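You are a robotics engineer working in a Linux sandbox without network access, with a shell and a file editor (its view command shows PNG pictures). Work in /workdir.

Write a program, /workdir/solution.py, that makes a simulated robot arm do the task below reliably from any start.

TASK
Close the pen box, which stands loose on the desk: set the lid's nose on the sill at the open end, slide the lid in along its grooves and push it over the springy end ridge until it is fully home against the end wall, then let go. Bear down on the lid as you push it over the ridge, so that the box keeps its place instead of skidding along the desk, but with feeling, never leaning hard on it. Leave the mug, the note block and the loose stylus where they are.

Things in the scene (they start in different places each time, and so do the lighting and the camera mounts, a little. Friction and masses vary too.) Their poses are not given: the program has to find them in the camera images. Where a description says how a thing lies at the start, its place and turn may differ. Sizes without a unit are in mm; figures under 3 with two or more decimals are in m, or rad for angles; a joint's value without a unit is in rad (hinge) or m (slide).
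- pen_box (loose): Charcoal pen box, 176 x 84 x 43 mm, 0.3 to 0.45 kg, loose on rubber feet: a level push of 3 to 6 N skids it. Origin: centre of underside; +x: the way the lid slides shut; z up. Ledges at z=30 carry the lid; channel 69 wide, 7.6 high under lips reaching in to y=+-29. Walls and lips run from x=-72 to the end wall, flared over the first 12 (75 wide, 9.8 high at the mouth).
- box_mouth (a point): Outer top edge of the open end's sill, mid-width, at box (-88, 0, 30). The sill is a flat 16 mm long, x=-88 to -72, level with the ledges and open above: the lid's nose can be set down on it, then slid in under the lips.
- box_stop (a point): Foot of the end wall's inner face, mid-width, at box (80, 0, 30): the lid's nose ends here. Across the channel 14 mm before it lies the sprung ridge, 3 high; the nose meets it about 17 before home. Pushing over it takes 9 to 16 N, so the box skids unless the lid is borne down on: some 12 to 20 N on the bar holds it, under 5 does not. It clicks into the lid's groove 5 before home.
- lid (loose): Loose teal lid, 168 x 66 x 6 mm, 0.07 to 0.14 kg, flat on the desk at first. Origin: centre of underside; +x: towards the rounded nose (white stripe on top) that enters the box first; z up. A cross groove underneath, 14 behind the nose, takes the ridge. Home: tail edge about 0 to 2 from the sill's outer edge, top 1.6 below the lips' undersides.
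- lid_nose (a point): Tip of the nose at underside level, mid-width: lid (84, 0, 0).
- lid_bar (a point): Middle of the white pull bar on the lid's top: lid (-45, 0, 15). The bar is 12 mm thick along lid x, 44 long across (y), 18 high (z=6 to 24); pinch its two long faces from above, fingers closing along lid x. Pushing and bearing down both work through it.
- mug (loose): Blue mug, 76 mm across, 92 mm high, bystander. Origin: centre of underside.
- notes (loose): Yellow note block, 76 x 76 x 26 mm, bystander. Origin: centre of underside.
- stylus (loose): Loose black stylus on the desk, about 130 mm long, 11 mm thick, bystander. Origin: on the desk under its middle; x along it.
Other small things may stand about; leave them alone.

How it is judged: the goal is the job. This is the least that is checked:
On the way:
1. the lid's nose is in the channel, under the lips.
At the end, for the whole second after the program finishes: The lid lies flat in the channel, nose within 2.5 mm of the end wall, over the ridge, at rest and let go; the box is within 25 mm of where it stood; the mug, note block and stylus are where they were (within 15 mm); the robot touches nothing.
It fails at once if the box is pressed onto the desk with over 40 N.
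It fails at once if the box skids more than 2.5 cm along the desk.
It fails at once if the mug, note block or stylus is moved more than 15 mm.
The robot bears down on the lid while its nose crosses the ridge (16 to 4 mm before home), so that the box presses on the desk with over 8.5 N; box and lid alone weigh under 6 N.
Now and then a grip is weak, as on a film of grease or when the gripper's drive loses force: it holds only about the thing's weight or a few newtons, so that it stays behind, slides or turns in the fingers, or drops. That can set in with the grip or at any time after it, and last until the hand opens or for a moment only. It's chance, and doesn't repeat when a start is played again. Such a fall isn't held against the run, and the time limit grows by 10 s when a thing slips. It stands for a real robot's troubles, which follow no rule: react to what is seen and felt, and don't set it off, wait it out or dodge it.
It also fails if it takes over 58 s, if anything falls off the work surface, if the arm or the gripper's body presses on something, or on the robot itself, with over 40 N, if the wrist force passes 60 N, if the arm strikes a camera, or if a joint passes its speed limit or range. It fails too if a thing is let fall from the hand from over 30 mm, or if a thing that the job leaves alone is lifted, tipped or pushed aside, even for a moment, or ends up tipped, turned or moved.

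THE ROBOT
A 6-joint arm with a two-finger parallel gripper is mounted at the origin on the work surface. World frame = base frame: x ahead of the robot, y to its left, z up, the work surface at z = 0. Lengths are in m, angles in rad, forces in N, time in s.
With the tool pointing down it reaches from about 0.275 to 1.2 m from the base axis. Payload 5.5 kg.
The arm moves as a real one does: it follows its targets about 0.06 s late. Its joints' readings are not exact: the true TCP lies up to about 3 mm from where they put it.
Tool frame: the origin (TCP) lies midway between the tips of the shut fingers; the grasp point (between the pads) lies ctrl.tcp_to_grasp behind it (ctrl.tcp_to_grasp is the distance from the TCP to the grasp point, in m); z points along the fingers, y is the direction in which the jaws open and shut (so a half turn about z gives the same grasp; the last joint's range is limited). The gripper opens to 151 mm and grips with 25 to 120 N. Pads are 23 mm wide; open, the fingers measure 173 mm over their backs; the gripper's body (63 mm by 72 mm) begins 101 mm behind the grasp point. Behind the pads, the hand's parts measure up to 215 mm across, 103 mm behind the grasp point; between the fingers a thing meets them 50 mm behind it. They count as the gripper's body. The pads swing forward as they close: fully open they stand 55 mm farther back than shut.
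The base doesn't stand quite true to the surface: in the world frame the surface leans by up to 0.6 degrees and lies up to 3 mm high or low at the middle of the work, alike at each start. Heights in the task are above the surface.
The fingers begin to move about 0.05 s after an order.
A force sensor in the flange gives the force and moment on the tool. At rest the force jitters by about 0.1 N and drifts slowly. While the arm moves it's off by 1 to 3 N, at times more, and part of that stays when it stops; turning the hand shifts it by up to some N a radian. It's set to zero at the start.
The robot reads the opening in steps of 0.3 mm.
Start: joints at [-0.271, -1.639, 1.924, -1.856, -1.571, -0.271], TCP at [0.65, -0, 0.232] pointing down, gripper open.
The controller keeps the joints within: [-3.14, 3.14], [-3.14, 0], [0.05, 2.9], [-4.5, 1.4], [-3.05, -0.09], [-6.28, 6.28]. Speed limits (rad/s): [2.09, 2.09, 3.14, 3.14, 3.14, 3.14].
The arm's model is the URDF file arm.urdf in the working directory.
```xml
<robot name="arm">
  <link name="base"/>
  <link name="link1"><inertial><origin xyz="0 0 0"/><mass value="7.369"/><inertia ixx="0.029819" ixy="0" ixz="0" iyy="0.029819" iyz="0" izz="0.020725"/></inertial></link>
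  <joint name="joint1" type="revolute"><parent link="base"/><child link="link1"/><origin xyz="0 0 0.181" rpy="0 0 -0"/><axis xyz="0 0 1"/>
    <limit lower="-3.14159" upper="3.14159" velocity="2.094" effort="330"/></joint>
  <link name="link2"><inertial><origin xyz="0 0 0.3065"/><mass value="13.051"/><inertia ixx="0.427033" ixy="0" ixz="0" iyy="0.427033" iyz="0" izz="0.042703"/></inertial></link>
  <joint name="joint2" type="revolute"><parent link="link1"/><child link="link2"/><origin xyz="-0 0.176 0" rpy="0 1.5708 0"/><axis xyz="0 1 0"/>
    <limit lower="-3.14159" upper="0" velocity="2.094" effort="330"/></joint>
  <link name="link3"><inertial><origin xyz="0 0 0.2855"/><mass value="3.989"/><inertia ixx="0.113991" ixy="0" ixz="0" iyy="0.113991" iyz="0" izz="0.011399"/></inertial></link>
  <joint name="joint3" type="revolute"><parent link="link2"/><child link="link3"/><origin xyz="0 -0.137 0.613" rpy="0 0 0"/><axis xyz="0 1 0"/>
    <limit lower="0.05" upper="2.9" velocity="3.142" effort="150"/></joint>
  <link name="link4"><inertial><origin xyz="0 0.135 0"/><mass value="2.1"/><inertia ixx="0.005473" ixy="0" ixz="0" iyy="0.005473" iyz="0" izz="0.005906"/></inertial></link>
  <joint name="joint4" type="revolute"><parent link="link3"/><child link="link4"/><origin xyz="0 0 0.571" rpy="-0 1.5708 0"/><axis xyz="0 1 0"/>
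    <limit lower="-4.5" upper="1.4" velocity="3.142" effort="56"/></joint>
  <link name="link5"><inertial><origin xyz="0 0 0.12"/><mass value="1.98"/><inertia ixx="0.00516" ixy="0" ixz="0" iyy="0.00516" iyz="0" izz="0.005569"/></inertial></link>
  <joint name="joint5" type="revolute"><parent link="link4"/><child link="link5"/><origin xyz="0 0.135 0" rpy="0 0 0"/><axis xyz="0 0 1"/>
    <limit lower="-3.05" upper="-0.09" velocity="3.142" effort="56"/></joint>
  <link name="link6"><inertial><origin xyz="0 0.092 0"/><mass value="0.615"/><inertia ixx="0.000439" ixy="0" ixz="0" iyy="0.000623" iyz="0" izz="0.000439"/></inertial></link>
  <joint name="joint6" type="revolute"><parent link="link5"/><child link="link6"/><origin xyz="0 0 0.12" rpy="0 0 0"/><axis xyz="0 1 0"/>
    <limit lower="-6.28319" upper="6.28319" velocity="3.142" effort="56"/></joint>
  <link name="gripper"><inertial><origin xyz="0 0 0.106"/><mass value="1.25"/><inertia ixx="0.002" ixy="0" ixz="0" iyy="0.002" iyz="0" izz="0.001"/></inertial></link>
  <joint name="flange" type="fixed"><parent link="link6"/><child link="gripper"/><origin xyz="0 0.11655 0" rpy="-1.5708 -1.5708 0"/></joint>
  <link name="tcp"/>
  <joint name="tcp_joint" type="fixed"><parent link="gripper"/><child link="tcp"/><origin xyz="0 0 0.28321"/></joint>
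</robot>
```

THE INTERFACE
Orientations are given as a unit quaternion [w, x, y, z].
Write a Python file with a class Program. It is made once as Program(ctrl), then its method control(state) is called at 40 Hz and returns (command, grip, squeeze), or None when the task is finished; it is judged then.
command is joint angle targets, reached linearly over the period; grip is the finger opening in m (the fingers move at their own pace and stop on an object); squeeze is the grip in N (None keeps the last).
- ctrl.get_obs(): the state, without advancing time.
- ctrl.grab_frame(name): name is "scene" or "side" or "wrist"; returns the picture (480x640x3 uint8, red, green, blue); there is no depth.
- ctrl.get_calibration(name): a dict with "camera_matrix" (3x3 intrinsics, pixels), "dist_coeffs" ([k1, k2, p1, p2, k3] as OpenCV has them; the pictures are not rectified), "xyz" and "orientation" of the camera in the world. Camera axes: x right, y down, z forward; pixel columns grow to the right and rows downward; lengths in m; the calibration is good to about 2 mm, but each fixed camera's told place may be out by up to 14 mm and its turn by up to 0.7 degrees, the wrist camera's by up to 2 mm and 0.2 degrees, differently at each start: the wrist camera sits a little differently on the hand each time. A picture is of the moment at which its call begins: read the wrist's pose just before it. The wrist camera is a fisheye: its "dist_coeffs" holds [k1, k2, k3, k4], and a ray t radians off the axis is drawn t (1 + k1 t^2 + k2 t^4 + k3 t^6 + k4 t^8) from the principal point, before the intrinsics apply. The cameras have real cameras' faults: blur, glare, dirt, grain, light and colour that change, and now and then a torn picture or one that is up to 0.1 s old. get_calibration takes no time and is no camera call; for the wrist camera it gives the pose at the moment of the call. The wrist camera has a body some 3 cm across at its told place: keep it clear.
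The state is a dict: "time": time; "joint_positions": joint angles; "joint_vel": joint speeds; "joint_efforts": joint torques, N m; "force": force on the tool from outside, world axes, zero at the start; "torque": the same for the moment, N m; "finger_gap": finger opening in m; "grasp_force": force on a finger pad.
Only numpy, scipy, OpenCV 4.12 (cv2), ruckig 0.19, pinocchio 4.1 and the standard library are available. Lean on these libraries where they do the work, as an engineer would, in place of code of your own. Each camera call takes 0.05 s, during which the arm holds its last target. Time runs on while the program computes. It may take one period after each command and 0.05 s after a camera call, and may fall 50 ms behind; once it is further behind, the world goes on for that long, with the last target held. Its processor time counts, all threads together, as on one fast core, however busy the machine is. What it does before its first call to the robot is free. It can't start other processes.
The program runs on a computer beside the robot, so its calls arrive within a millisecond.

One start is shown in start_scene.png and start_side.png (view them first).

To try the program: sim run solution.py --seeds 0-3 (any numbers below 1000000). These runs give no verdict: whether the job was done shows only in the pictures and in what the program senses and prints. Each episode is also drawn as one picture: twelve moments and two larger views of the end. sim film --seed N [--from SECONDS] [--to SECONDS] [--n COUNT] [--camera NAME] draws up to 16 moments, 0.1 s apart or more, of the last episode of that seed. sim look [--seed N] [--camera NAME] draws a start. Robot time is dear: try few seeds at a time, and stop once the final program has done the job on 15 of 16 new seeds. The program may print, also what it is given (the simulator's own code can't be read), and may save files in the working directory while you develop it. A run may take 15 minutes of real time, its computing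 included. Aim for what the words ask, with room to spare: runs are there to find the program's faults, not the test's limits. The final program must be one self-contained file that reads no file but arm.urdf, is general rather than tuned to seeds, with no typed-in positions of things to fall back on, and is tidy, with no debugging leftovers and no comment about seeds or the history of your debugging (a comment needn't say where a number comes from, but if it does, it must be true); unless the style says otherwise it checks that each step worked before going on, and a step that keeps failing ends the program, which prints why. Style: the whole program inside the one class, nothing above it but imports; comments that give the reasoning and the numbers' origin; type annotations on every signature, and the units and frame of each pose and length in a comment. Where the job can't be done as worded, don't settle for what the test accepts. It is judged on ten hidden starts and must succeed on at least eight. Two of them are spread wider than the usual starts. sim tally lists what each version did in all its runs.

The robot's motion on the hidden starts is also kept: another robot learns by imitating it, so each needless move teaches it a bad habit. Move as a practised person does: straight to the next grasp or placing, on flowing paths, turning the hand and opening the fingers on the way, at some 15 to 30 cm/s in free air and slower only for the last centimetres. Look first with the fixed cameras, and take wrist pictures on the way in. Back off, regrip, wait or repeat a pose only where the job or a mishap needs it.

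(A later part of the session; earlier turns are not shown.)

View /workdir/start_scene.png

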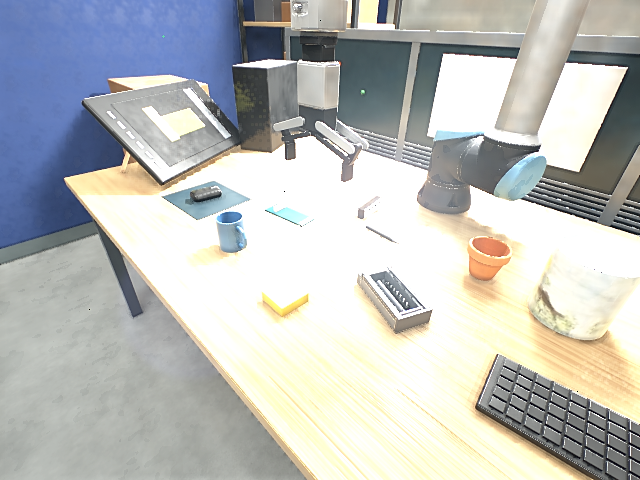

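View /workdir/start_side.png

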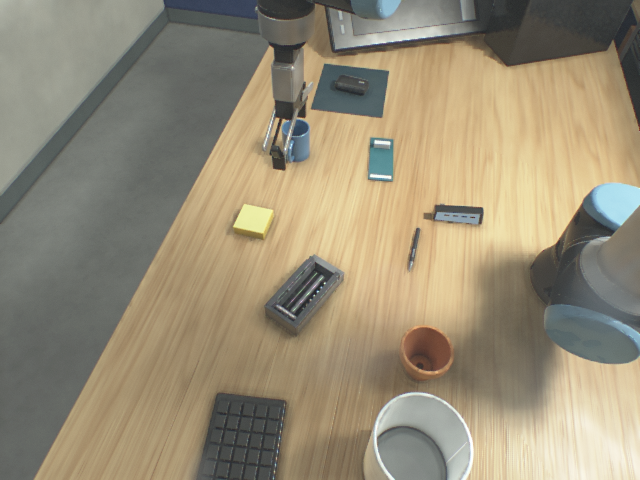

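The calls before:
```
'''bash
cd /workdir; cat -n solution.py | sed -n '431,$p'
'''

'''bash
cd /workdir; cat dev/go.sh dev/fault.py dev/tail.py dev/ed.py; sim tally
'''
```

```text
   431	        """Finds the loose lid near where it last was, with the wrist camera; tries two pictures."""
   432	        find = self._find_in_channel if self._in_channel() else self._find_nearby
   433	        return any(find(self._look("wrist")) for _ in range(2))
   434	
   435	    def _find_in_channel(self, view: SimpleNamespace) -> bool:
   436	        """Measures how far in the lid is. The lips hide its sides, but the channel fixes all else."""
   437	        def seated(x: float) -> np.ndarray:
   438	            return self._compose(self.box.pose, [x, 0, self.SILL_Z, 0, 0, 0])
   439	
   440	        skid = np.r_[0.004 * self._matrix(self.box.pose)[:3, 0], 0, 0, 0]  # m: the push may have moved the box
   441	        self.box.cov += np.outer(skid, skid)
   442	        self._track(view, self.box)
   443	        last = self._relative(self.box.pose, self.lid.pose)[0]
   444	        score, x = max((self._scan(view, self.crossings, seated(x), 0.0, 0.0)[0], x)
   445	                       for x in last + np.arange(-0.03, 0.012, 0.002))
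   446	        if score < 0.5:
   447	            return False
   448	        pose = self._fit(view, self.crossings, seated(x), np.array([0.002, 0.002, 0.0005, 0.002, 0.002, 0.002]))[0]
   449	        self.lid.pose = seated(self._relative(self.box.pose, pose)[0])
   450	        self.lid.cov = np.diag(np.array([0.001, 0.001, 0.001, 0.004, 0.004, 0.005]) ** 2)
   451	        return True
   452	
   453	    def _find_nearby(self, view: SimpleNamespace) -> bool:
   454	        """Finds a lid that has slipped or been put down, within some 35 mm of where it last was."""
   455	        found = []
   456	        # It may lie on the desk, on the box, or lean with its nose on the sill (m, rad).
   457	        for z, pitch in ((0.0, 0.0), (0.028, -0.05), (0.041, 0.0), (0.017, -0.2)):
   458	            guess = np.r_[self.lid.pose[:2], self.box.pose[2] + z, 0, pitch, self.lid.pose[5]]
   459	            start = self._scan(view, self.lid, guess, 0.035, 0.175)[1]
   460	            pose, cov, matched = self._fit(view, self.lid, start, np.array([0.01, 0.01, 0.005, 0.04, 0.04, 0.05]))
   461	            found.append((matched + self._scan(view, self.lid, pose, 0.0, 0.0)[0], pose, cov))
   462	        score, pose, cov = max(found, key=lambda item: item[0])
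   463	        if score < 1.1:
   464	            return False
   465	        cov += self._depth_cov(view, pose, 0.012)
   466	        if abs(pose[2]) < 0.009 and abs(pose[3:5]).max() < 0.06:  # flat on the desk, then
   467	            flat = np.diag(np.r_[1, 1, self.DESK_SPREAD[2:5], 1] ** 2)
   468	            pose, cov = self._fuse(pose, cov, pose * [1, 1, 0, 0, 0, 1], flat)
   469	        self.lid.pose, self.lid.cov = pose, cov
   470	        return True
   471	
   472	    # ------------------------------------------------------------------ where things are
   473	
   474	    def _lid_now(self, hand: np.ndarray | None = None) -> np.ndarray:
   475	        """The lid's pose: where the hand (by default as the joints read) holds it, or where it lies."""
   476	        if self.held is None:
   477	            return self.lid.pose
   478	        return self._compose(self._hand_now() if hand is None else hand, self.held)
   479	
   480	    def _nose_in_box(self) -> np.ndarray:
   481	        """The nose's position, m, box frame."""
   482	        return self._place(self._relative(self.box.pose, self._lid_now()), self.NOSE)
   483	
   484	    def _in_channel(self) -> bool:
   485	        """Whether the lid is far enough under the lips (35 mm) for the box to carry it."""
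   486	        x, y, z = self._nose_in_box()
   487	        yaw = self._relative(self.box.pose, self._lid_now())[5]
   488	        return bool(x > self.LIPS_X + 0.035 and abs(y) < 0.008 and abs(z - self.SILL_Z) < 0.009 and abs(yaw) < 0.1)
   489	
   490	    @staticmethod
   491	    def _seen_close(thing: SimpleNamespace) -> bool:
   492	        """Whether the wrist camera has placed the thing better than the fixed ones can."""
   493	        return bool(np.trace(thing.cov[:2, :2]) < 0.011 ** 2)
   494	
   495	    def _grasp(self) -> np.ndarray:
   496	        """The hand's pose for pinching the bar."""
   497	        return self._near(self._compose(self.lid.pose, [self.BAR_X, 0, self.TIP_Z, 0, 0, 0]))
   498	
   499	    def _over_bar(self) -> bool:
   500	        """Whether the open fingers can go straight to the grasp without brushing the bar."""
   501	        offset = self._relative(self._grasp(), self.hand)
   502	        return bool(np.linalg.norm(offset[:2]) < 0.008 + 0.5 * max(offset[2] - 0.02, 0) and abs(offset[5]) < 0.2)
   503	
   504	    def _at_height(self, hand: np.ndarray, z: float) -> np.ndarray:
   505	        """The hand's pose, levelled and raised if need be to hold the lid z (m) above the desk."""
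   506	        return np.r_[hand[:2], max(hand[2], self.box.pose[2] + z - self.held[2]), 0, 0, hand[5]]
   507	
   508	    def _lift_off(self) -> list[np.ndarray]:
   509	        """Hand poses that bring the lid up to carrying height, drawing it out of the mouth first."""
   510	        x, y, z = self._nose_in_box()
   511	        if -0.1 < x < -0.03 and abs(y) < 0.03 and z < 0.04:
   512	            back = np.r_[self._matrix(self.box.pose)[:3, :3] @ [-0.11 - x, 0, 0.004], 0, 0, 0]
   513	            return [self.hand + 0.6 * back, self.hand + back, self._at_height(self.hand + back, self.CARRY_Z)]
   514	        top = self._at_height(self.hand, self.CARRY_Z)
   515	        # The curve would cut the corner by some 30 mm, so it starts straight up if things are near.
   516	        return [top] if self._room(top, self._taken()) > 0.035 else [(self.hand + 2 * top) / 3, top]
   517	
   518	    def _taken(self) -> np.ndarray:
   519	        """World x, y (m) of the places on the desk that the box and other things take up."""
   520	        footprint = np.dstack(np.meshgrid(np.linspace(-0.088, 0.088, 9), np.linspace(-0.042, 0.042, 5), 0)
   521	                              ).reshape(-1, 3)
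   522	        return np.r_[self.clutter, self._place(self.box.pose, footprint)[:, :2]]
   523	
   524	    def _room(self, hand: np.ndarray, places: np.ndarray) -> float:
   525	        """The level distance (m) from the lid, held at this hand pose, to places (world x, y, m)."""
   526	        lid = self._matrix(self._lid_now(hand))
   527	        outside = np.maximum(abs((places - lid[:2, 3]) @ lid[:2, :2]) - [0.084, 0.033], 0)
   528	        return float(np.linalg.norm(outside, axis=1).min(initial=1.0))
   529	
   530	    def _between(self, first: np.ndarray, way: list[np.ndarray], last: np.ndarray) -> list[np.ndarray]:
   531	        """The hand poses in way; or, if they would take the lid from first to last close by
   532	        something tall, poses that take it over anything as high as the 92 mm mug."""
   533	        stops = [first, *way, last]
   534	        room = [self._room(hand, self.tall) for a, b in zip(stops, stops[1:]) for hand in np.linspace(a, b, 6)]
   535	        if min(room) >= min(0.03, room[0] - 0.003, room[-1] - 0.003) and min(room) > 0:
   536	            return way
   537	        up, down = self._at_height(first, 0.125), self._at_height(last, 0.125)
   538	        return [up, 0.8 * up + 0.2 * down, 0.2 * up + 0.8 * down, down]
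   539	
   540	    def _hand_for(self, nose: Sequence[float], dip: float) -> np.ndarray:
   541	        """The hand's pose that holds the lid in line with the box, dipped by dip (rad), with its
   542	        nose at this point (m, box frame)."""
   543	        lid = self._compose(self._compose(self.box.pose, [*nose, 0, dip, 0]), [*-self.NOSE, 0, 0, 0])
   544	        return self._near(self._compose(lid, self._relative(self.held, np.zeros(6))))
   545	
   546	    def _force(self) -> np.ndarray:
   547	        """The force on the hand from what it touches, N, world axes."""
   548	        return (self.readings[-1] - self.tare)[:3]
   549	
   550	    def _zero_sensor(self) -> None:
   551	        self.tare = np.mean(self.readings, axis=0)
   552	
   553	    # ------------------------------------------------------------------ motion
   554	
   555	    def _glide(self, way: Sequence[np.ndarray], goal: Callable[[], np.ndarray],
   556	               end_speed: float = 0.0, looks: dict[float, Callable[[], None]] | None = None,
   557	               watch: Callable[[float], None] | None = None) -> Iterator[None]:
   558	        """Moves the hand on a spline that the poses in way shape, to the pose goal().
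   559	
   560	        goal() may change as pictures come in; the path bends smoothly to follow. looks maps a
   561	        place on the path (m still to go; if negative, m gone) to a picture to take there.
   562	        watch is called each period with the m still to go. end_speed is in m/s.
   563	        """
   564	        planned = goal()
   565	        points = np.array([self.hand, *way, planned])
   566	        degree = min(3, len(points) - 1)
   567	        knots = np.r_[np.zeros(degree), np.linspace(0, 1, len(points) - degree + 1), np.ones(degree)]
   568	        spline, u = BSpline(knots, points, degree), np.linspace(0, 1, 200)
   569	        # A turn counts as the travel it gives a point 0.2 m from the hand's axis.
   570	        strides = np.diff(spline(u), axis=0) * [1, 1, 1, 0.2, 0.2, 0.2]
   571	        gone = np.r_[0, np.cumsum(np.linalg.norm(strides, axis=1))]
   572	        timing = self._timing(gone[-1], end_speed)
   573	        due = sorted(((gone[-1] - at if at > 0 else -at, look) for at, look in (looks or {}).items()
   574	                      if abs(at) < gone[-1]), key=lambda item: item[0])
   575	        bend, clock, looking = np.zeros((3, 6)), 0.0, False
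   576	        while clock < timing.duration:
   577	            # A picture stalls the target for two periods. Taking a double step before and after
   578	            # it keeps the arm, which lags by more than that, moving evenly.
   579	            double = looking
   580	            if looking:
   581	                due.pop(0)[1]()
   582	            looking = bool(due) and not looking and timing.at_time(clock + self.DT)[0][0] >= due[0][0]
   583	            for _ in range(2 if double or looking else 1):
   584	                clock += self.DT
   585	                for i, source in enumerate((goal() - planned, bend[0], bend[1])):
   586	                    bend[i] += 0.3 * (source - bend[i])  # three lags in a row: no jump in speed
   587	            along = timing.at_time(min(clock, timing.duration))[0][0]
   588	            if watch is not None:
   589	                watch(gone[-1] - along)
   590	            self.hand = spline(np.interp(along, gone, u)) + bend[2]
   591	            yield
   592	
   593	    @staticmethod
   594	    def _timing(length: float, end_speed: float) -> ruckig.Trajectory:
   595	        """A jerk-limited run over length (m) from rest to end_speed (m/s), braking gently."""
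   596	        run = ruckig.InputParameter(1)
   597	        run.target_position, run.target_velocity = [length], [end_speed]
   598	        run.max_velocity, run.max_jerk = [0.26], [2.5]
   599	        run.max_acceleration, run.min_acceleration = [0.6], [-0.25]
   600	        timing = ruckig.Trajectory(1)
   601	        ruckig.Ruckig(1).calculate(run, timing)
   602	        return timing
   603	
   604	    def _halt(self) -> Iterator[None]:
   605	        """Brakes the hand at 1.5 m/s^2."""
   606	        change = self.trail[-1] - self.trail[0] if self.trail else np.zeros(7)
   607	        rate = change[1:] / max(change[0], self.DT)
   608	        periods = int(np.linalg.norm(rate[:3]) / 1.5 / self.DT) + 2
   609	        for share in np.linspace(1, 0, periods + 1)[1:]:
   610	            self.hand = self.hand + share * rate * self.DT
   611	            yield
   612	
   613	    def _hand_now(self) -> np.ndarray:
   614	        """The hand's pose as the joints read."""
   615	        pin.framesForwardKinematics(self.arm, self.arm_data, np.asarray(self.state["joint_positions"]))
   616	        tool = self.arm_data.oMf[self.tcp]
   617	        return np.r_[tool.translation, pin.rpy.matrixToRpy(tool.rotation @ self.TOOL_IN_HAND.T)]
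   618	
   619	    def _solve_joints(self, hand: np.ndarray) -> np.ndarray:
   620	        """Joint angles (rad) for a hand pose, by Newton steps from the last command."""
   621	        joints = self.joints.copy()
   622	        rotation = self._matrix(hand)[:3, :3] @ self.TOOL_IN_HAND
   623	        for _ in range(3):
   624	            jacobian = pin.computeFrameJacobian(self.arm, self.arm_data, joints, self.tcp,
   625	                                                pin.LOCAL_WORLD_ALIGNED)
   626	            tool = pin.updateFramePlacement(self.arm, self.arm_data, self.tcp)
   627	            error = np.r_[hand[:3] - tool.translation, pin.log3(rotation @ tool.rotation.T)]
   628	            joints += np.linalg.solve(jacobian, error)
   629	        stride = 0.8 * self.arm.velocityLimit * self.DT
   630	        joints = np.clip(joints, self.joints - stride, self.joints + stride)
   631	        return np.clip(joints, self.arm.lowerPositionLimit + 0.02, self.arm.upperPositionLimit - 0.02)
   632	
   633	    # ------------------------------------------------------------------ vision
   634	
   635	    @staticmethod
   636	    def _thing(edges: Sequence[Sequence[float]]) -> SimpleNamespace:
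   637	        """Cuts a thing's edges into pieces of up to 14 mm (ends in m, the thing's frame)."""
   638	        ends, edge_of = [], []
   639	        for index, (x0, y0, x1, y1, z, *_) in enumerate(edges):
   640	            count = int(np.ceil(np.hypot(x1 - x0, y1 - y0) / 14))
   641	            points = np.linspace((x0, y0, z), (x1, y1, z), count + 1) / 1000
   642	            ends += zip(points[:-1], points[1:])
   643	            edge_of += [index] * count
   644	        table = np.array(edges, np.float32)[edge_of]
   645	        return SimpleNamespace(ends=np.array(ends), edge_of=np.array(edge_of), cue=table[:, 5:7],
   646	                               weight=table[:, 7], pose=None, cov=None)
   647	
   648	    def _look(self, name: str) -> SimpleNamespace:
   649	        """Takes a picture and prepares it for the edge finders."""
   650	        self.state = self.ctrl.get_obs()
   651	        calibration = self.ctrl.get_calibration(name)
   652	        rgb = self.ctrl.grab_frame(name)
   653	        rotation = Rotation.from_quat(calibration["orientation"], scalar_first=True).as_matrix()
   654	        # Two cues on log colours, so that exposure drops out: "less orange than wood", which
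   655	        # shadows leave alone, and brightness. A clear edge changes them by about 1 a pixel.
   656	        logs = cv2.log(cv2.GaussianBlur(rgb, (0, 0), 1.0).astype(np.float32) + 10)
   657	        cues = cv2.transform(logs, np.array([[-25, 12.5, 12.5], [3.3, 6.7, 6.7]]))
   658	        view = SimpleNamespace(
   659	            matrix=calibration["camera_matrix"], distortion=calibration["dist_coeffs"],
   660	            xyz=calibration["xyz"], rotation=rotation, fisheye=name == "wrist", rgb=rgb, cues=cues,
   661	            light=cv2.LUT(rgb, self.to_linear), hidden=np.zeros(rgb.shape[:2], np.uint8),
   662	            hand=self._hand_now(), velocity=np.zeros(3))
   663	        if view.fisheye:
   664	            jacobian = pin.computeFrameJacobian(self.arm, self.arm_data, self.joints, self.tcp,
   665	                                                pin.LOCAL_WORLD_ALIGNED)
   666	            view.velocity = jacobian[:3] @ self.state["joint_vel"]  # m/s, world axes
   667	            # The fingers and their links hide part of the picture (m, hand frame).
   668	            half = self.state["finger_gap"] / 2
   669	            self._hide(view, view.hand, (-half - 0.014, half + 0.014), (-0.012, 0.05), (0, 0.04))
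   670	            self._hide(view, view.hand, (-half - 0.040, half + 0.040), (-0.018, 0.05), (0.05, 0.12))
   671	        return view
   672	
   673	    def _hide(self, view: SimpleNamespace, pose: np.ndarray, *bounds: tuple[float, float]) -> None:
   674	        """Marks what a block hides; bounds are its x, y and z ranges, m, in the frame at pose."""
   675	        corners = np.stack(np.meshgrid(*bounds), -1).reshape(-1, 3)
   676	        pixels = self._project(view, self._place(pose, corners))
   677	        cv2.fillConvexPoly(view.hidden, cv2.convexHull(np.rint(pixels).astype(np.int32)), 1)
   678	
   679	    @staticmethod
   680	    def _project(view: SimpleNamespace, points: np.ndarray) -> np.ndarray:
   681	        """Pixels of world points (m)."""
   682	        local = ((points - view.xyz) @ view.rotation).reshape(-1, 1, 3)
   683	        local[..., 2] = np.maximum(local[..., 2], 1e-3)
   684	        project = cv2.fisheye.projectPoints if view.fisheye else cv2.projectPoints
   685	        pixels = project(local, np.zeros(3), np.zeros(3), view.matrix, view.distortion)[0]
   686	        return pixels.reshape(*points.shape[:-1], 2)
   687	
   688	    @staticmethod
   689	    def _sample(image: np.ndarray, pixels: np.ndarray) -> np.ndarray:
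   690	        """The image's channels at an array of pixels."""
   691	        flat = pixels.reshape(len(pixels), -1, 2).astype(np.float32)
   692	        values = cv2.remap(image, flat, None, cv2.INTER_LINEAR, borderMode=cv2.BORDER_REPLICATE)
   693	        return values.reshape(*pixels.shape[:-1], -1)
   694	
   695	    def _top_view(self, view: SimpleNamespace, image: np.ndarray, z: float) -> np.ndarray:
   696	        """An image from this view redrawn over self.grid, true for what lies at world height z (m)."""
   697	        coarse = cv2.resize(self.grid, None, fx=0.25, fy=0.25)
   698	        pixels = self._project(view, np.dstack([coarse, np.full(coarse.shape[:2], z)]))
   699	        return cv2.GaussianBlur(self._sample(image, cv2.resize(pixels, None, fx=4, fy=4)), (0, 0), 0.8)
   700	
   701	    def _pieces(self, view: SimpleNamespace, thing: SimpleNamespace,
   702	                pose: np.ndarray) -> tuple[np.ndarray, np.ndarray, np.ndarray]:
   703	        """Middle, span and unit normal (to the edge's left) of each edge piece, px."""
   704	        pixels = self._project(view, self._place(pose, thing.ends))
   705	        span = pixels[:, 1] - pixels[:, 0]
   706	        normal = np.c_[span[:, 1], -span[:, 0]] / (np.linalg.norm(span, axis=1)[:, None] + 1e-9)
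   707	        return pixels.mean(1), span, normal
   708	
   709	    def _find(self, views: Sequence[SimpleNamespace], thing: SimpleNamespace) -> np.ndarray | None:
   710	        """The pose of a thing lying on the desk, from the fixed cameras' pictures."""
   711	        found = []
   712	        for view in views:
   713	            for candidate in self._search(view, thing):
   714	                # Either way round, and in every picture: each camera may be out by some 20 mm.
   715	                for yaw in (0, np.pi):
   716	                    found.append([self._scan(other, thing, candidate + [0, 0, 0, 0, 0, yaw],
   717	                                             0.01 if other is view else 0.03, 0.07) for other in views])
   718	                    if max(score for score, _ in found[-1]) < 0.5:
   719	                        break
   720	            if max(min(score for score, _ in each) for each in found) > 0.75:
   721	                break
   722	        best = max(found, key=lambda each: sum(score ** 3 for score, _ in each))
   723	        top = max(score for score, _ in best)
   724	        # A clear view scores over 0.75. A camera well below the other is probably blocked.
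   725	        return np.mean([pose for score, pose in best if score > top - 0.2], axis=0) if top > 0.6 else None
   726	
   727	    def _search(self, view: SimpleNamespace, thing: SimpleNamespace) -> list[np.ndarray]:
   728	        """The three poses on the desk at which the edges of a thing's top match best."""
   729	        z = np.median(thing.ends[..., 2])
   730	        along_x, along_y = np.gradient(self._top_view(view, view.cues, z), axis=(0, 1))
   731	        rim = 22  # cells: more than half the diagonal of box or lid
   732	        rows, columns = np.array(self.grid.shape[:2]) - 2 * rim
   733	        yaws = np.radians(np.arange(0, 360, 7.5))
   734	        scores = np.zeros((len(yaws), rows, columns), np.float32)
   735	        edges = [thing.edge_of == k for k in np.unique(thing.edge_of[abs(thing.ends[:, 0, 2] - z) < 0.004])]
   736	        for score, yaw in zip(scores, yaws):
   737	            ends = self._place([0, 0, 0, 0, 0, yaw], thing.ends)[..., :2]
   738	            for edge in edges:
   739	                span = ends[edge][0, 1] - ends[edge][0, 0]
   740	                span /= np.linalg.norm(span)
   741	                across = cv2.addWeighted(along_x, -span[1], along_y, span[0], 0)
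   742	                match = np.tanh(cv2.transform(across, thing.cue[edge][:1] / 2))
   743	                for i, j in np.rint(ends[edge].mean(1) / self.CELL).astype(int) + rim:
   744	                    score += match[i:i + rows, j:j + columns]
   745	        best, poses = scores.max(0), []
   746	        for _ in range(3):
   747	            j, i = cv2.minMaxLoc(best)[3]
   748	            poses.append(np.r_[self.grid[i + rim, j + rim], 0, 0, 0, yaws[scores[:, i, j].argmax()]])
   749	            cv2.circle(best, (j, i), 8, -1, -1)
   750	        return poses
   751	
   752	    def _scan(self, view: SimpleNamespace, thing: SimpleNamespace, pose: np.ndarray,
   753	              reach: float, turn: float) -> tuple[float, np.ndarray]:
   754	        """The best match (up to 1) and its pose within reach (m, level) and turn (rad) of pose."""
   755	        offsets = np.arange(-reach, reach + 1e-6, 0.0025)
   756	        shifts = np.dstack(np.meshgrid(offsets, offsets)).reshape(-1, 2)
   757	        middle = self._pieces(view, thing, pose)[0]
   758	        slopes = [(self._pieces(view, thing, pose + 0.01 * axis)[0] - middle) / 0.01 for axis in np.eye(6)[:2]]
   759	        moved = np.tensordot(shifts, slopes, 1).astype(np.float32)
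   760	        visible = self._sample(view.hidden, middle)[:, 0] == 0
   761	        best = (-1.0, pose)
   762	        for yaw in np.arange(-turn, turn + 1e-6, 0.035):
   763	            turned = pose + [0, 0, 0, 0, 0, yaw]
   764	            middle, _, normal = (part.astype(np.float32) for part in self._pieces(view, thing, turned))
   765	            pixels = moved + middle
   766	            step = (self._sample(view.cues, pixels + normal) - self._sample(view.cues, pixels - normal)) * thing.cue
   767	            scores = np.tanh((step[..., 0] + step[..., 1]) / 2) @ visible / max(visible.sum(), 1)
   768	            if scores.max() > best[0]:
   769	                best = (scores.max(), turned + np.r_[shifts[scores.argmax()], 0, 0, 0, 0])
   770	        return best
   771	
   772	    def _fit(self, view: SimpleNamespace, thing: SimpleNamespace, start: np.ndarray,
   773	             spread: np.ndarray) -> tuple[np.ndarray, np.ndarray, float]:
   774	        """Fits a thing's edges to a fraction of a pixel, from a pose good to spread (m, rad).
   775	
   776	        Returns the pose, its covariance and the share of the visible edges that was matched.
   777	        """
   778	        across, along = np.arange(-8, 8.1, 0.5), np.linspace(-0.4, 0.4, 9)  # px; share of a piece
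   779	        outline, rows, pose = thing.cue[:, 0] > 0, np.arange(len(thing.ends)), start.copy()
   780	        for window in (4.0, 2.5, 2.0):  # px
   781	            middle, span, normal = self._pieces(view, thing, pose)
   782	            pixels = (middle[:, None, None] + across[:, None, None] * normal[:, None, None]
   783	                      + along[:, None] * span[:, None, None])
   784	            profile = self._sample(view.light, pixels).mean(2)
   785	            # Outlines are measured in a mix of linear colours that is zero on wood, lit or shaded;
   786	            # inner edges in blue, in which lid and wood are about equally dark.
   787	            cool = profile[..., 1:].mean(2)
   788	            wood = np.median(cool[outline, 0] / (profile[outline, 0, 0] + 1e-4))
   789	            signal = np.where(outline[:, None], cool - wood * profile[..., 0], profile[..., 2])
   790	            rise = cv2.GaussianBlur(np.gradient(signal, axis=1), (9, 1), 1.4)
   791	            peak = (rise[:, 1:-1] >= rise[:, :-2]) & (rise[:, 1:-1] > rise[:, 2:]) & (rise[:, 1:-1] > 0)
   792	            k = 1 + (peak * np.sqrt(abs(rise[:, 1:-1])) * np.exp(-0.5 * (across[1:-1] / window) ** 2)).argmax(1)
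   793	            before, top, after = rise[rows, k - 1], rise[rows, k], rise[rows, k + 1]
   794	            offset = across[k] + 0.25 * np.clip((after - before) / (2 * top - before - after + 1e-9), -1, 1)
   795	            visible = thing.weight * (self._sample(view.hidden, middle)[:, 0] == 0)
   796	            weight = visible * peak[rows, k - 1] * np.clip(top / (cool[rows, k] + 0.003) / 0.015, 0, 1)
   797	            slopes = np.transpose([((self._pieces(view, thing, pose + 1e-4 * axis)[0] - middle) * normal).sum(1)
   798	                                   for axis in np.eye(6)]) / 1e-4
   799	            step = np.zeros(6)
   800	            for _ in range(6):  # reweighted least squares, so that stray edges lose their pull
   801	                pull = weight ** 2 / (1 + ((offset - slopes @ step) / (0.5 * window)) ** 2)
   802	                information = slopes.T * pull @ slopes + np.diag(spread ** -2.0)
   803	                step = np.linalg.solve(information, slopes.T @ (pull * offset) + (start - pose) / spread ** 2)
   804	            pose += step
   805	        matched = weight[abs(offset - slopes @ step) < 1.5].sum() / max(visible.sum(), 1)
   806	        # Neighbouring pieces share their errors, hence the factor.
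   807	        return pose, 2 * np.linalg.inv(information), float(matched)
   808	
   809	    def _track(self, view: SimpleNamespace, thing: SimpleNamespace) -> bool:
   810	        """Refines the pose of a thing at rest from a wrist picture; False if it was not made out."""
   811	        if thing is self.box:
   812	            view = SimpleNamespace(**{**vars(view), "hidden": view.hidden.copy()})
   813	            self._hide(view, self._lid_now(view.hand), (-0.087, 0.087), (-0.035, 0.035), (0, self.LID_TOP))
   814	        # A picture may be up to 0.1 s old, which misplaces the thing along the camera's travel.
   815	        blur = np.r_[0.05 * view.velocity, 0, 0, 0]
   816	        doubt = np.sqrt(np.diag(thing.cov))
   817	        reach = 0.0025 * np.ceil(min(2.5 * doubt[:2].max() + 2 * np.linalg.norm(blur[:2]), 0.035) / 0.0025)
   818	        start = self._scan(view, thing, thing.pose, reach, 0.07 if doubt[5] > 0.02 else 0.0)[1]
   819	        spread = np.r_[0.01, 0.01, 0.01, doubt[3:5], 0.05]
   820	        pose, cov, matched = self._fit(view, thing, start, spread)
   821	        if matched < 0.5:
   822	            return False
   823	        cov += np.outer(blur, blur) + self._depth_cov(view, pose, 0.012)
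   824	        thing.pose, thing.cov = self._fuse(thing.pose, thing.cov, pose, cov)
   825	        return True
   826	
   827	    @staticmethod
   828	    def _depth_cov(view: SimpleNamespace, pose: np.ndarray, share: float) -> np.ndarray:
   829	        """Pose covariance for blur and glare, which put a thing's apparent distance out by share."""
   830	        depth = np.r_[share * (pose[:3] - view.xyz), 0, 0, 0]
   831	        return np.outer(depth, depth)
   832	
   833	    # ------------------------------------------------------------------ pose arithmetic
   834	
   835	    @staticmethod
   836	    def _fuse(pose: np.ndarray, cov: np.ndarray, seen: np.ndarray,
   837	              seen_cov: np.ndarray) -> tuple[np.ndarray, np.ndarray]:
   838	        """Kalman update of a pose and its covariance by a measurement in the same frame."""
   839	        gain = cov @ np.linalg.inv(cov + seen_cov)
   840	        return pose + gain @ (seen - pose), cov - gain @ cov
   841	
   842	    @staticmethod
   843	    def _matrix(pose: Sequence[float]) -> np.ndarray:
   844	        matrix = np.eye(4)
   845	        matrix[:3, :3], matrix[:3, 3] = pin.rpy.rpyToMatrix(*map(float, pose[3:])), pose[:3]
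   846	        return matrix
   847	
   848	    @staticmethod
   849	    def _pose(matrix: np.ndarray) -> np.ndarray:
   850	        return np.r_[matrix[:3, 3], pin.rpy.matrixToRpy(matrix[:3, :3])]
   851	
   852	    def _compose(self, frame: Sequence[float], pose: Sequence[float]) -> np.ndarray:
   853	        """A pose given in frame, expressed in frame's parent."""
   854	        return self._pose(self._matrix(frame) @ self._matrix(pose))
   855	
   856	    def _relative(self, frame: np.ndarray, pose: np.ndarray) -> np.ndarray:
   857	        """A pose given in frame's parent, expressed in frame."""
   858	        return self._pose(np.linalg.solve(self._matrix(frame), self._matrix(pose)))
   859	
   860	    def _place(self, frame: Sequence[float], points: np.ndarray) -> np.ndarray:
   861	        """Points (m) given in frame, expressed in frame's parent."""
   862	        matrix = self._matrix(frame)
   863	        return points @ matrix[:3, :3].T + matrix[:3, 3]
   864	
   865	    def _near(self, pose: np.ndarray) -> np.ndarray:
   866	        """The same pose with its yaw within half a turn of the hand's."""
   867	        return np.r_[pose[:5], self.hand[5] + (pose[5] - self.hand[5] + np.pi) % (2 * np.pi) - np.pi]
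   868	
   869	    @staticmethod
   870	    def _raised(pose: np.ndarray, height: float) -> np.ndarray:
   871	        """The pose moved up by height, m."""
   872	        return pose + [0, 0, height, 0, 0, 0]
```

```text
#!/bin/bash
cd /workdir; mkdir -p data/old; mv data/run_* data/old/ 2>/dev/null
cat solution.py dev/tail.py $2 > dev/dbg.py; sim run dev/dbg.py --seeds $1

Logged = Program
class Program(Logged):
    """Dev only: provokes one mishap per episode to exercise the recovery."""
    def __init__(s,c):
        super().__init__(c); s.fired=0
        import os
        n=0
        while True:
            try: os.close(os.open('data/old/lock_%s_%d'%(TAG,n),os.O_CREAT|os.O_EXCL)); break
            except FileExistsError: n+=1
        s.mode=MODES[n%len(MODES)]; print('MODE',s.mode)
    def _set_on_sill(s):
        if s.mode=='jam' and not s.fired:
            s.fired=99; s.box.pose[:3]+=s._matrix(s.box.pose)[:3,1]*.007
        yield from super()._set_on_sill()
    def _map_clutter(s,v):
        super()._map_clutter(v)
        if s.mode=='hop': s.tall=np.r_[s.tall,[(s.lid.pose[:2]*.6+s.box.pose[:2]*.4)]]
    def control(s,st):
        r=super().control(st)
        if r is None or isinstance(s.mode,str): return r
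        x,gap,n=s.mode
        if not s.fired and s.held is not None and s._nose_in_box()[0]>x and s.hand[2]>.03: s.fired=1; print('FAULT at',st['time'])
        if 0<s.fired<=n: s.fired+=1; return r[0],gap,25.
        return r

import pickle, time as _t
Base = Program
class Program(Base):
    def __init__(s, c):
        s.rec=[]; s.pics=[]; s.marks=[]
        class C:
            def get_obs(_): return c.get_obs()
            def get_calibration(_,n): s._cal=c.get_calibration(n); return s._cal
            def grab_frame(_,n):
                im=c.grab_frame(n); s.pics.append(dict(name=n,cal=s._cal,im=im,st=s.state,held=None if s.held is None else s.held.copy(),lid=s.lid.pose,box=s.box.pose,fits=[])); return im
        super().__init__(C()); s.id=_t.time_ns()
        np.set_printoptions(precision=1,suppress=True,linewidth=200)
    def _fit(s,v,th,start,spread):
        r=super()._fit(v,th,start,spread); U=np.array([1e3]*3+[57.3]*3); k='lid' if th is s.lid else 'box'
        s.pics[-1]['fits'].append((k,r[0],r[2]))
        p=s._relative(v.hand,r[0]) if k=='lid' and s.held is not None else r[0]
        if VERB>1: print('  %.2f'%s.state['time'],k,p*U,'q %.2f'%r[2],'sd',np.sqrt(np.diag(r[1]))*U,'v',v.velocity*1e3)
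        return r
    def _between(s,a,w,b):
        r=super()._between(a,w,b)
        if r is not w: print('HOP')
        return r
    def _survey(s):
        super()._survey(); s.pics[-1]['tall']=s.tall
    def control(s,st):
        r=super().control(st)
        g=s.steps; names=[]
        while g is not None and getattr(g,'gi_code',None): names.append(g.gi_code.co_name); g=g.gi_yieldfrom
        ph=names[1] if len(names)>1 else ''
        if VERB and (not s.marks or s.marks[-1]!=ph) and s.box.pose is not None and s.lid.pose is not None:
            U=np.array([1e3]*3+[57.3]*3); print('%.2f'%st['time'],ph,'lid',s.lid.pose*U,'box',s.box.pose*U,'held',None if s.held is None else s.held*U,'nose',s._nose_in_box()*1e3)
        s.marks.append(ph)
        ok=s.box.pose is not None and s.lid.pose is not None
        R=s._matrix(s.hand)[:3,:3]
        s.rec.append(np.r_[st['time'],s.hand,s._hand_now(),s._nose_in_box() if ok else np.zeros(3),s._force()@R,st['torque']@R,st['finger_gap'],st['grasp_force']])
        if r is None or st['time']>56: pickle.dump((np.array(s.rec),s.marks,s.pics),open('data/run_%d.pkl'%s.id,'wb'))
        return r
VERB=1
s=open('/workdir/solution.py').read()
def rep(a,b):
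    global s
    assert s.count(a)==1,(s.count(a),a)
    s=s.replace(a,b)
def fn(name,nxt,new):
    global s
    a=s.index('    def '+name+'('); b=s.index(nxt if nxt[0]==' ' else '    def '+nxt+'(',a)
    s=s[:a]+new+'\n'+s[b:]
def save(): open('/workdir/solution.py','w').write(s)
version 1, dev/grab.py: 2 runs, on seeds 0-1; peak wrist force 0 N, highest fall 0 mm, largest shift of a thing to be left alone 0 mm
version 2, dev/grab.py: 14 runs, on seeds 2-15; peak wrist force 0 N, highest fall 0 mm, largest shift of a thing to be left alone 0 mm
version 3, dev/ex.py: 3 runs, on seeds 0-2; peak wrist force 25 N, highest fall 0 mm, largest shift of a thing to be left alone 0 mm
version 4, dev/dbg.py: 2 runs, on seeds 0-1; peak wrist force 10 N, highest fall 0 mm, largest shift of a thing to be left alone 0 mm
version 5, dev/dbg.py: 2 runs, on seeds 0-1; peak wrist force 23 N, highest fall 2 mm, largest shift of a thing to be left alone 153 mm
version 6, dev/dbg.py: 2 runs, on seeds 0-1; peak wrist force 28 N, highest fall 0 mm, largest shift of a thing to be left alone 8 mm
version 7, dev/dbg.py: 6 runs, on seeds 2-7; peak wrist force 26 N, highest fall 2 mm, largest shift of a thing to be left alone 18 mm
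version 8, dev/dbg.py: 4 runs, on seeds 8-11; peak wrist force 0 N, highest fall 0 mm, largest shift of a thing to be left alone 0 mm
version 9, dev/dbg.py: 4 runs, on seeds 8-11; peak wrist force 26 N, highest fall 43 mm, largest shift of a thing to be left alone 5 mm
version 10, dev/dbg.py: 6 runs, on seeds 12-17; peak wrist force 25 N, highest fall 4 mm, largest shift of a thing to be left alone 28 mm
version 11, dev/dbg.py: 3 runs, on seeds 17-19; peak wrist force 25 N, highest fall 0 mm, largest shift of a thing to be left alone 1 mm
The program as it stands hasn't run.
```

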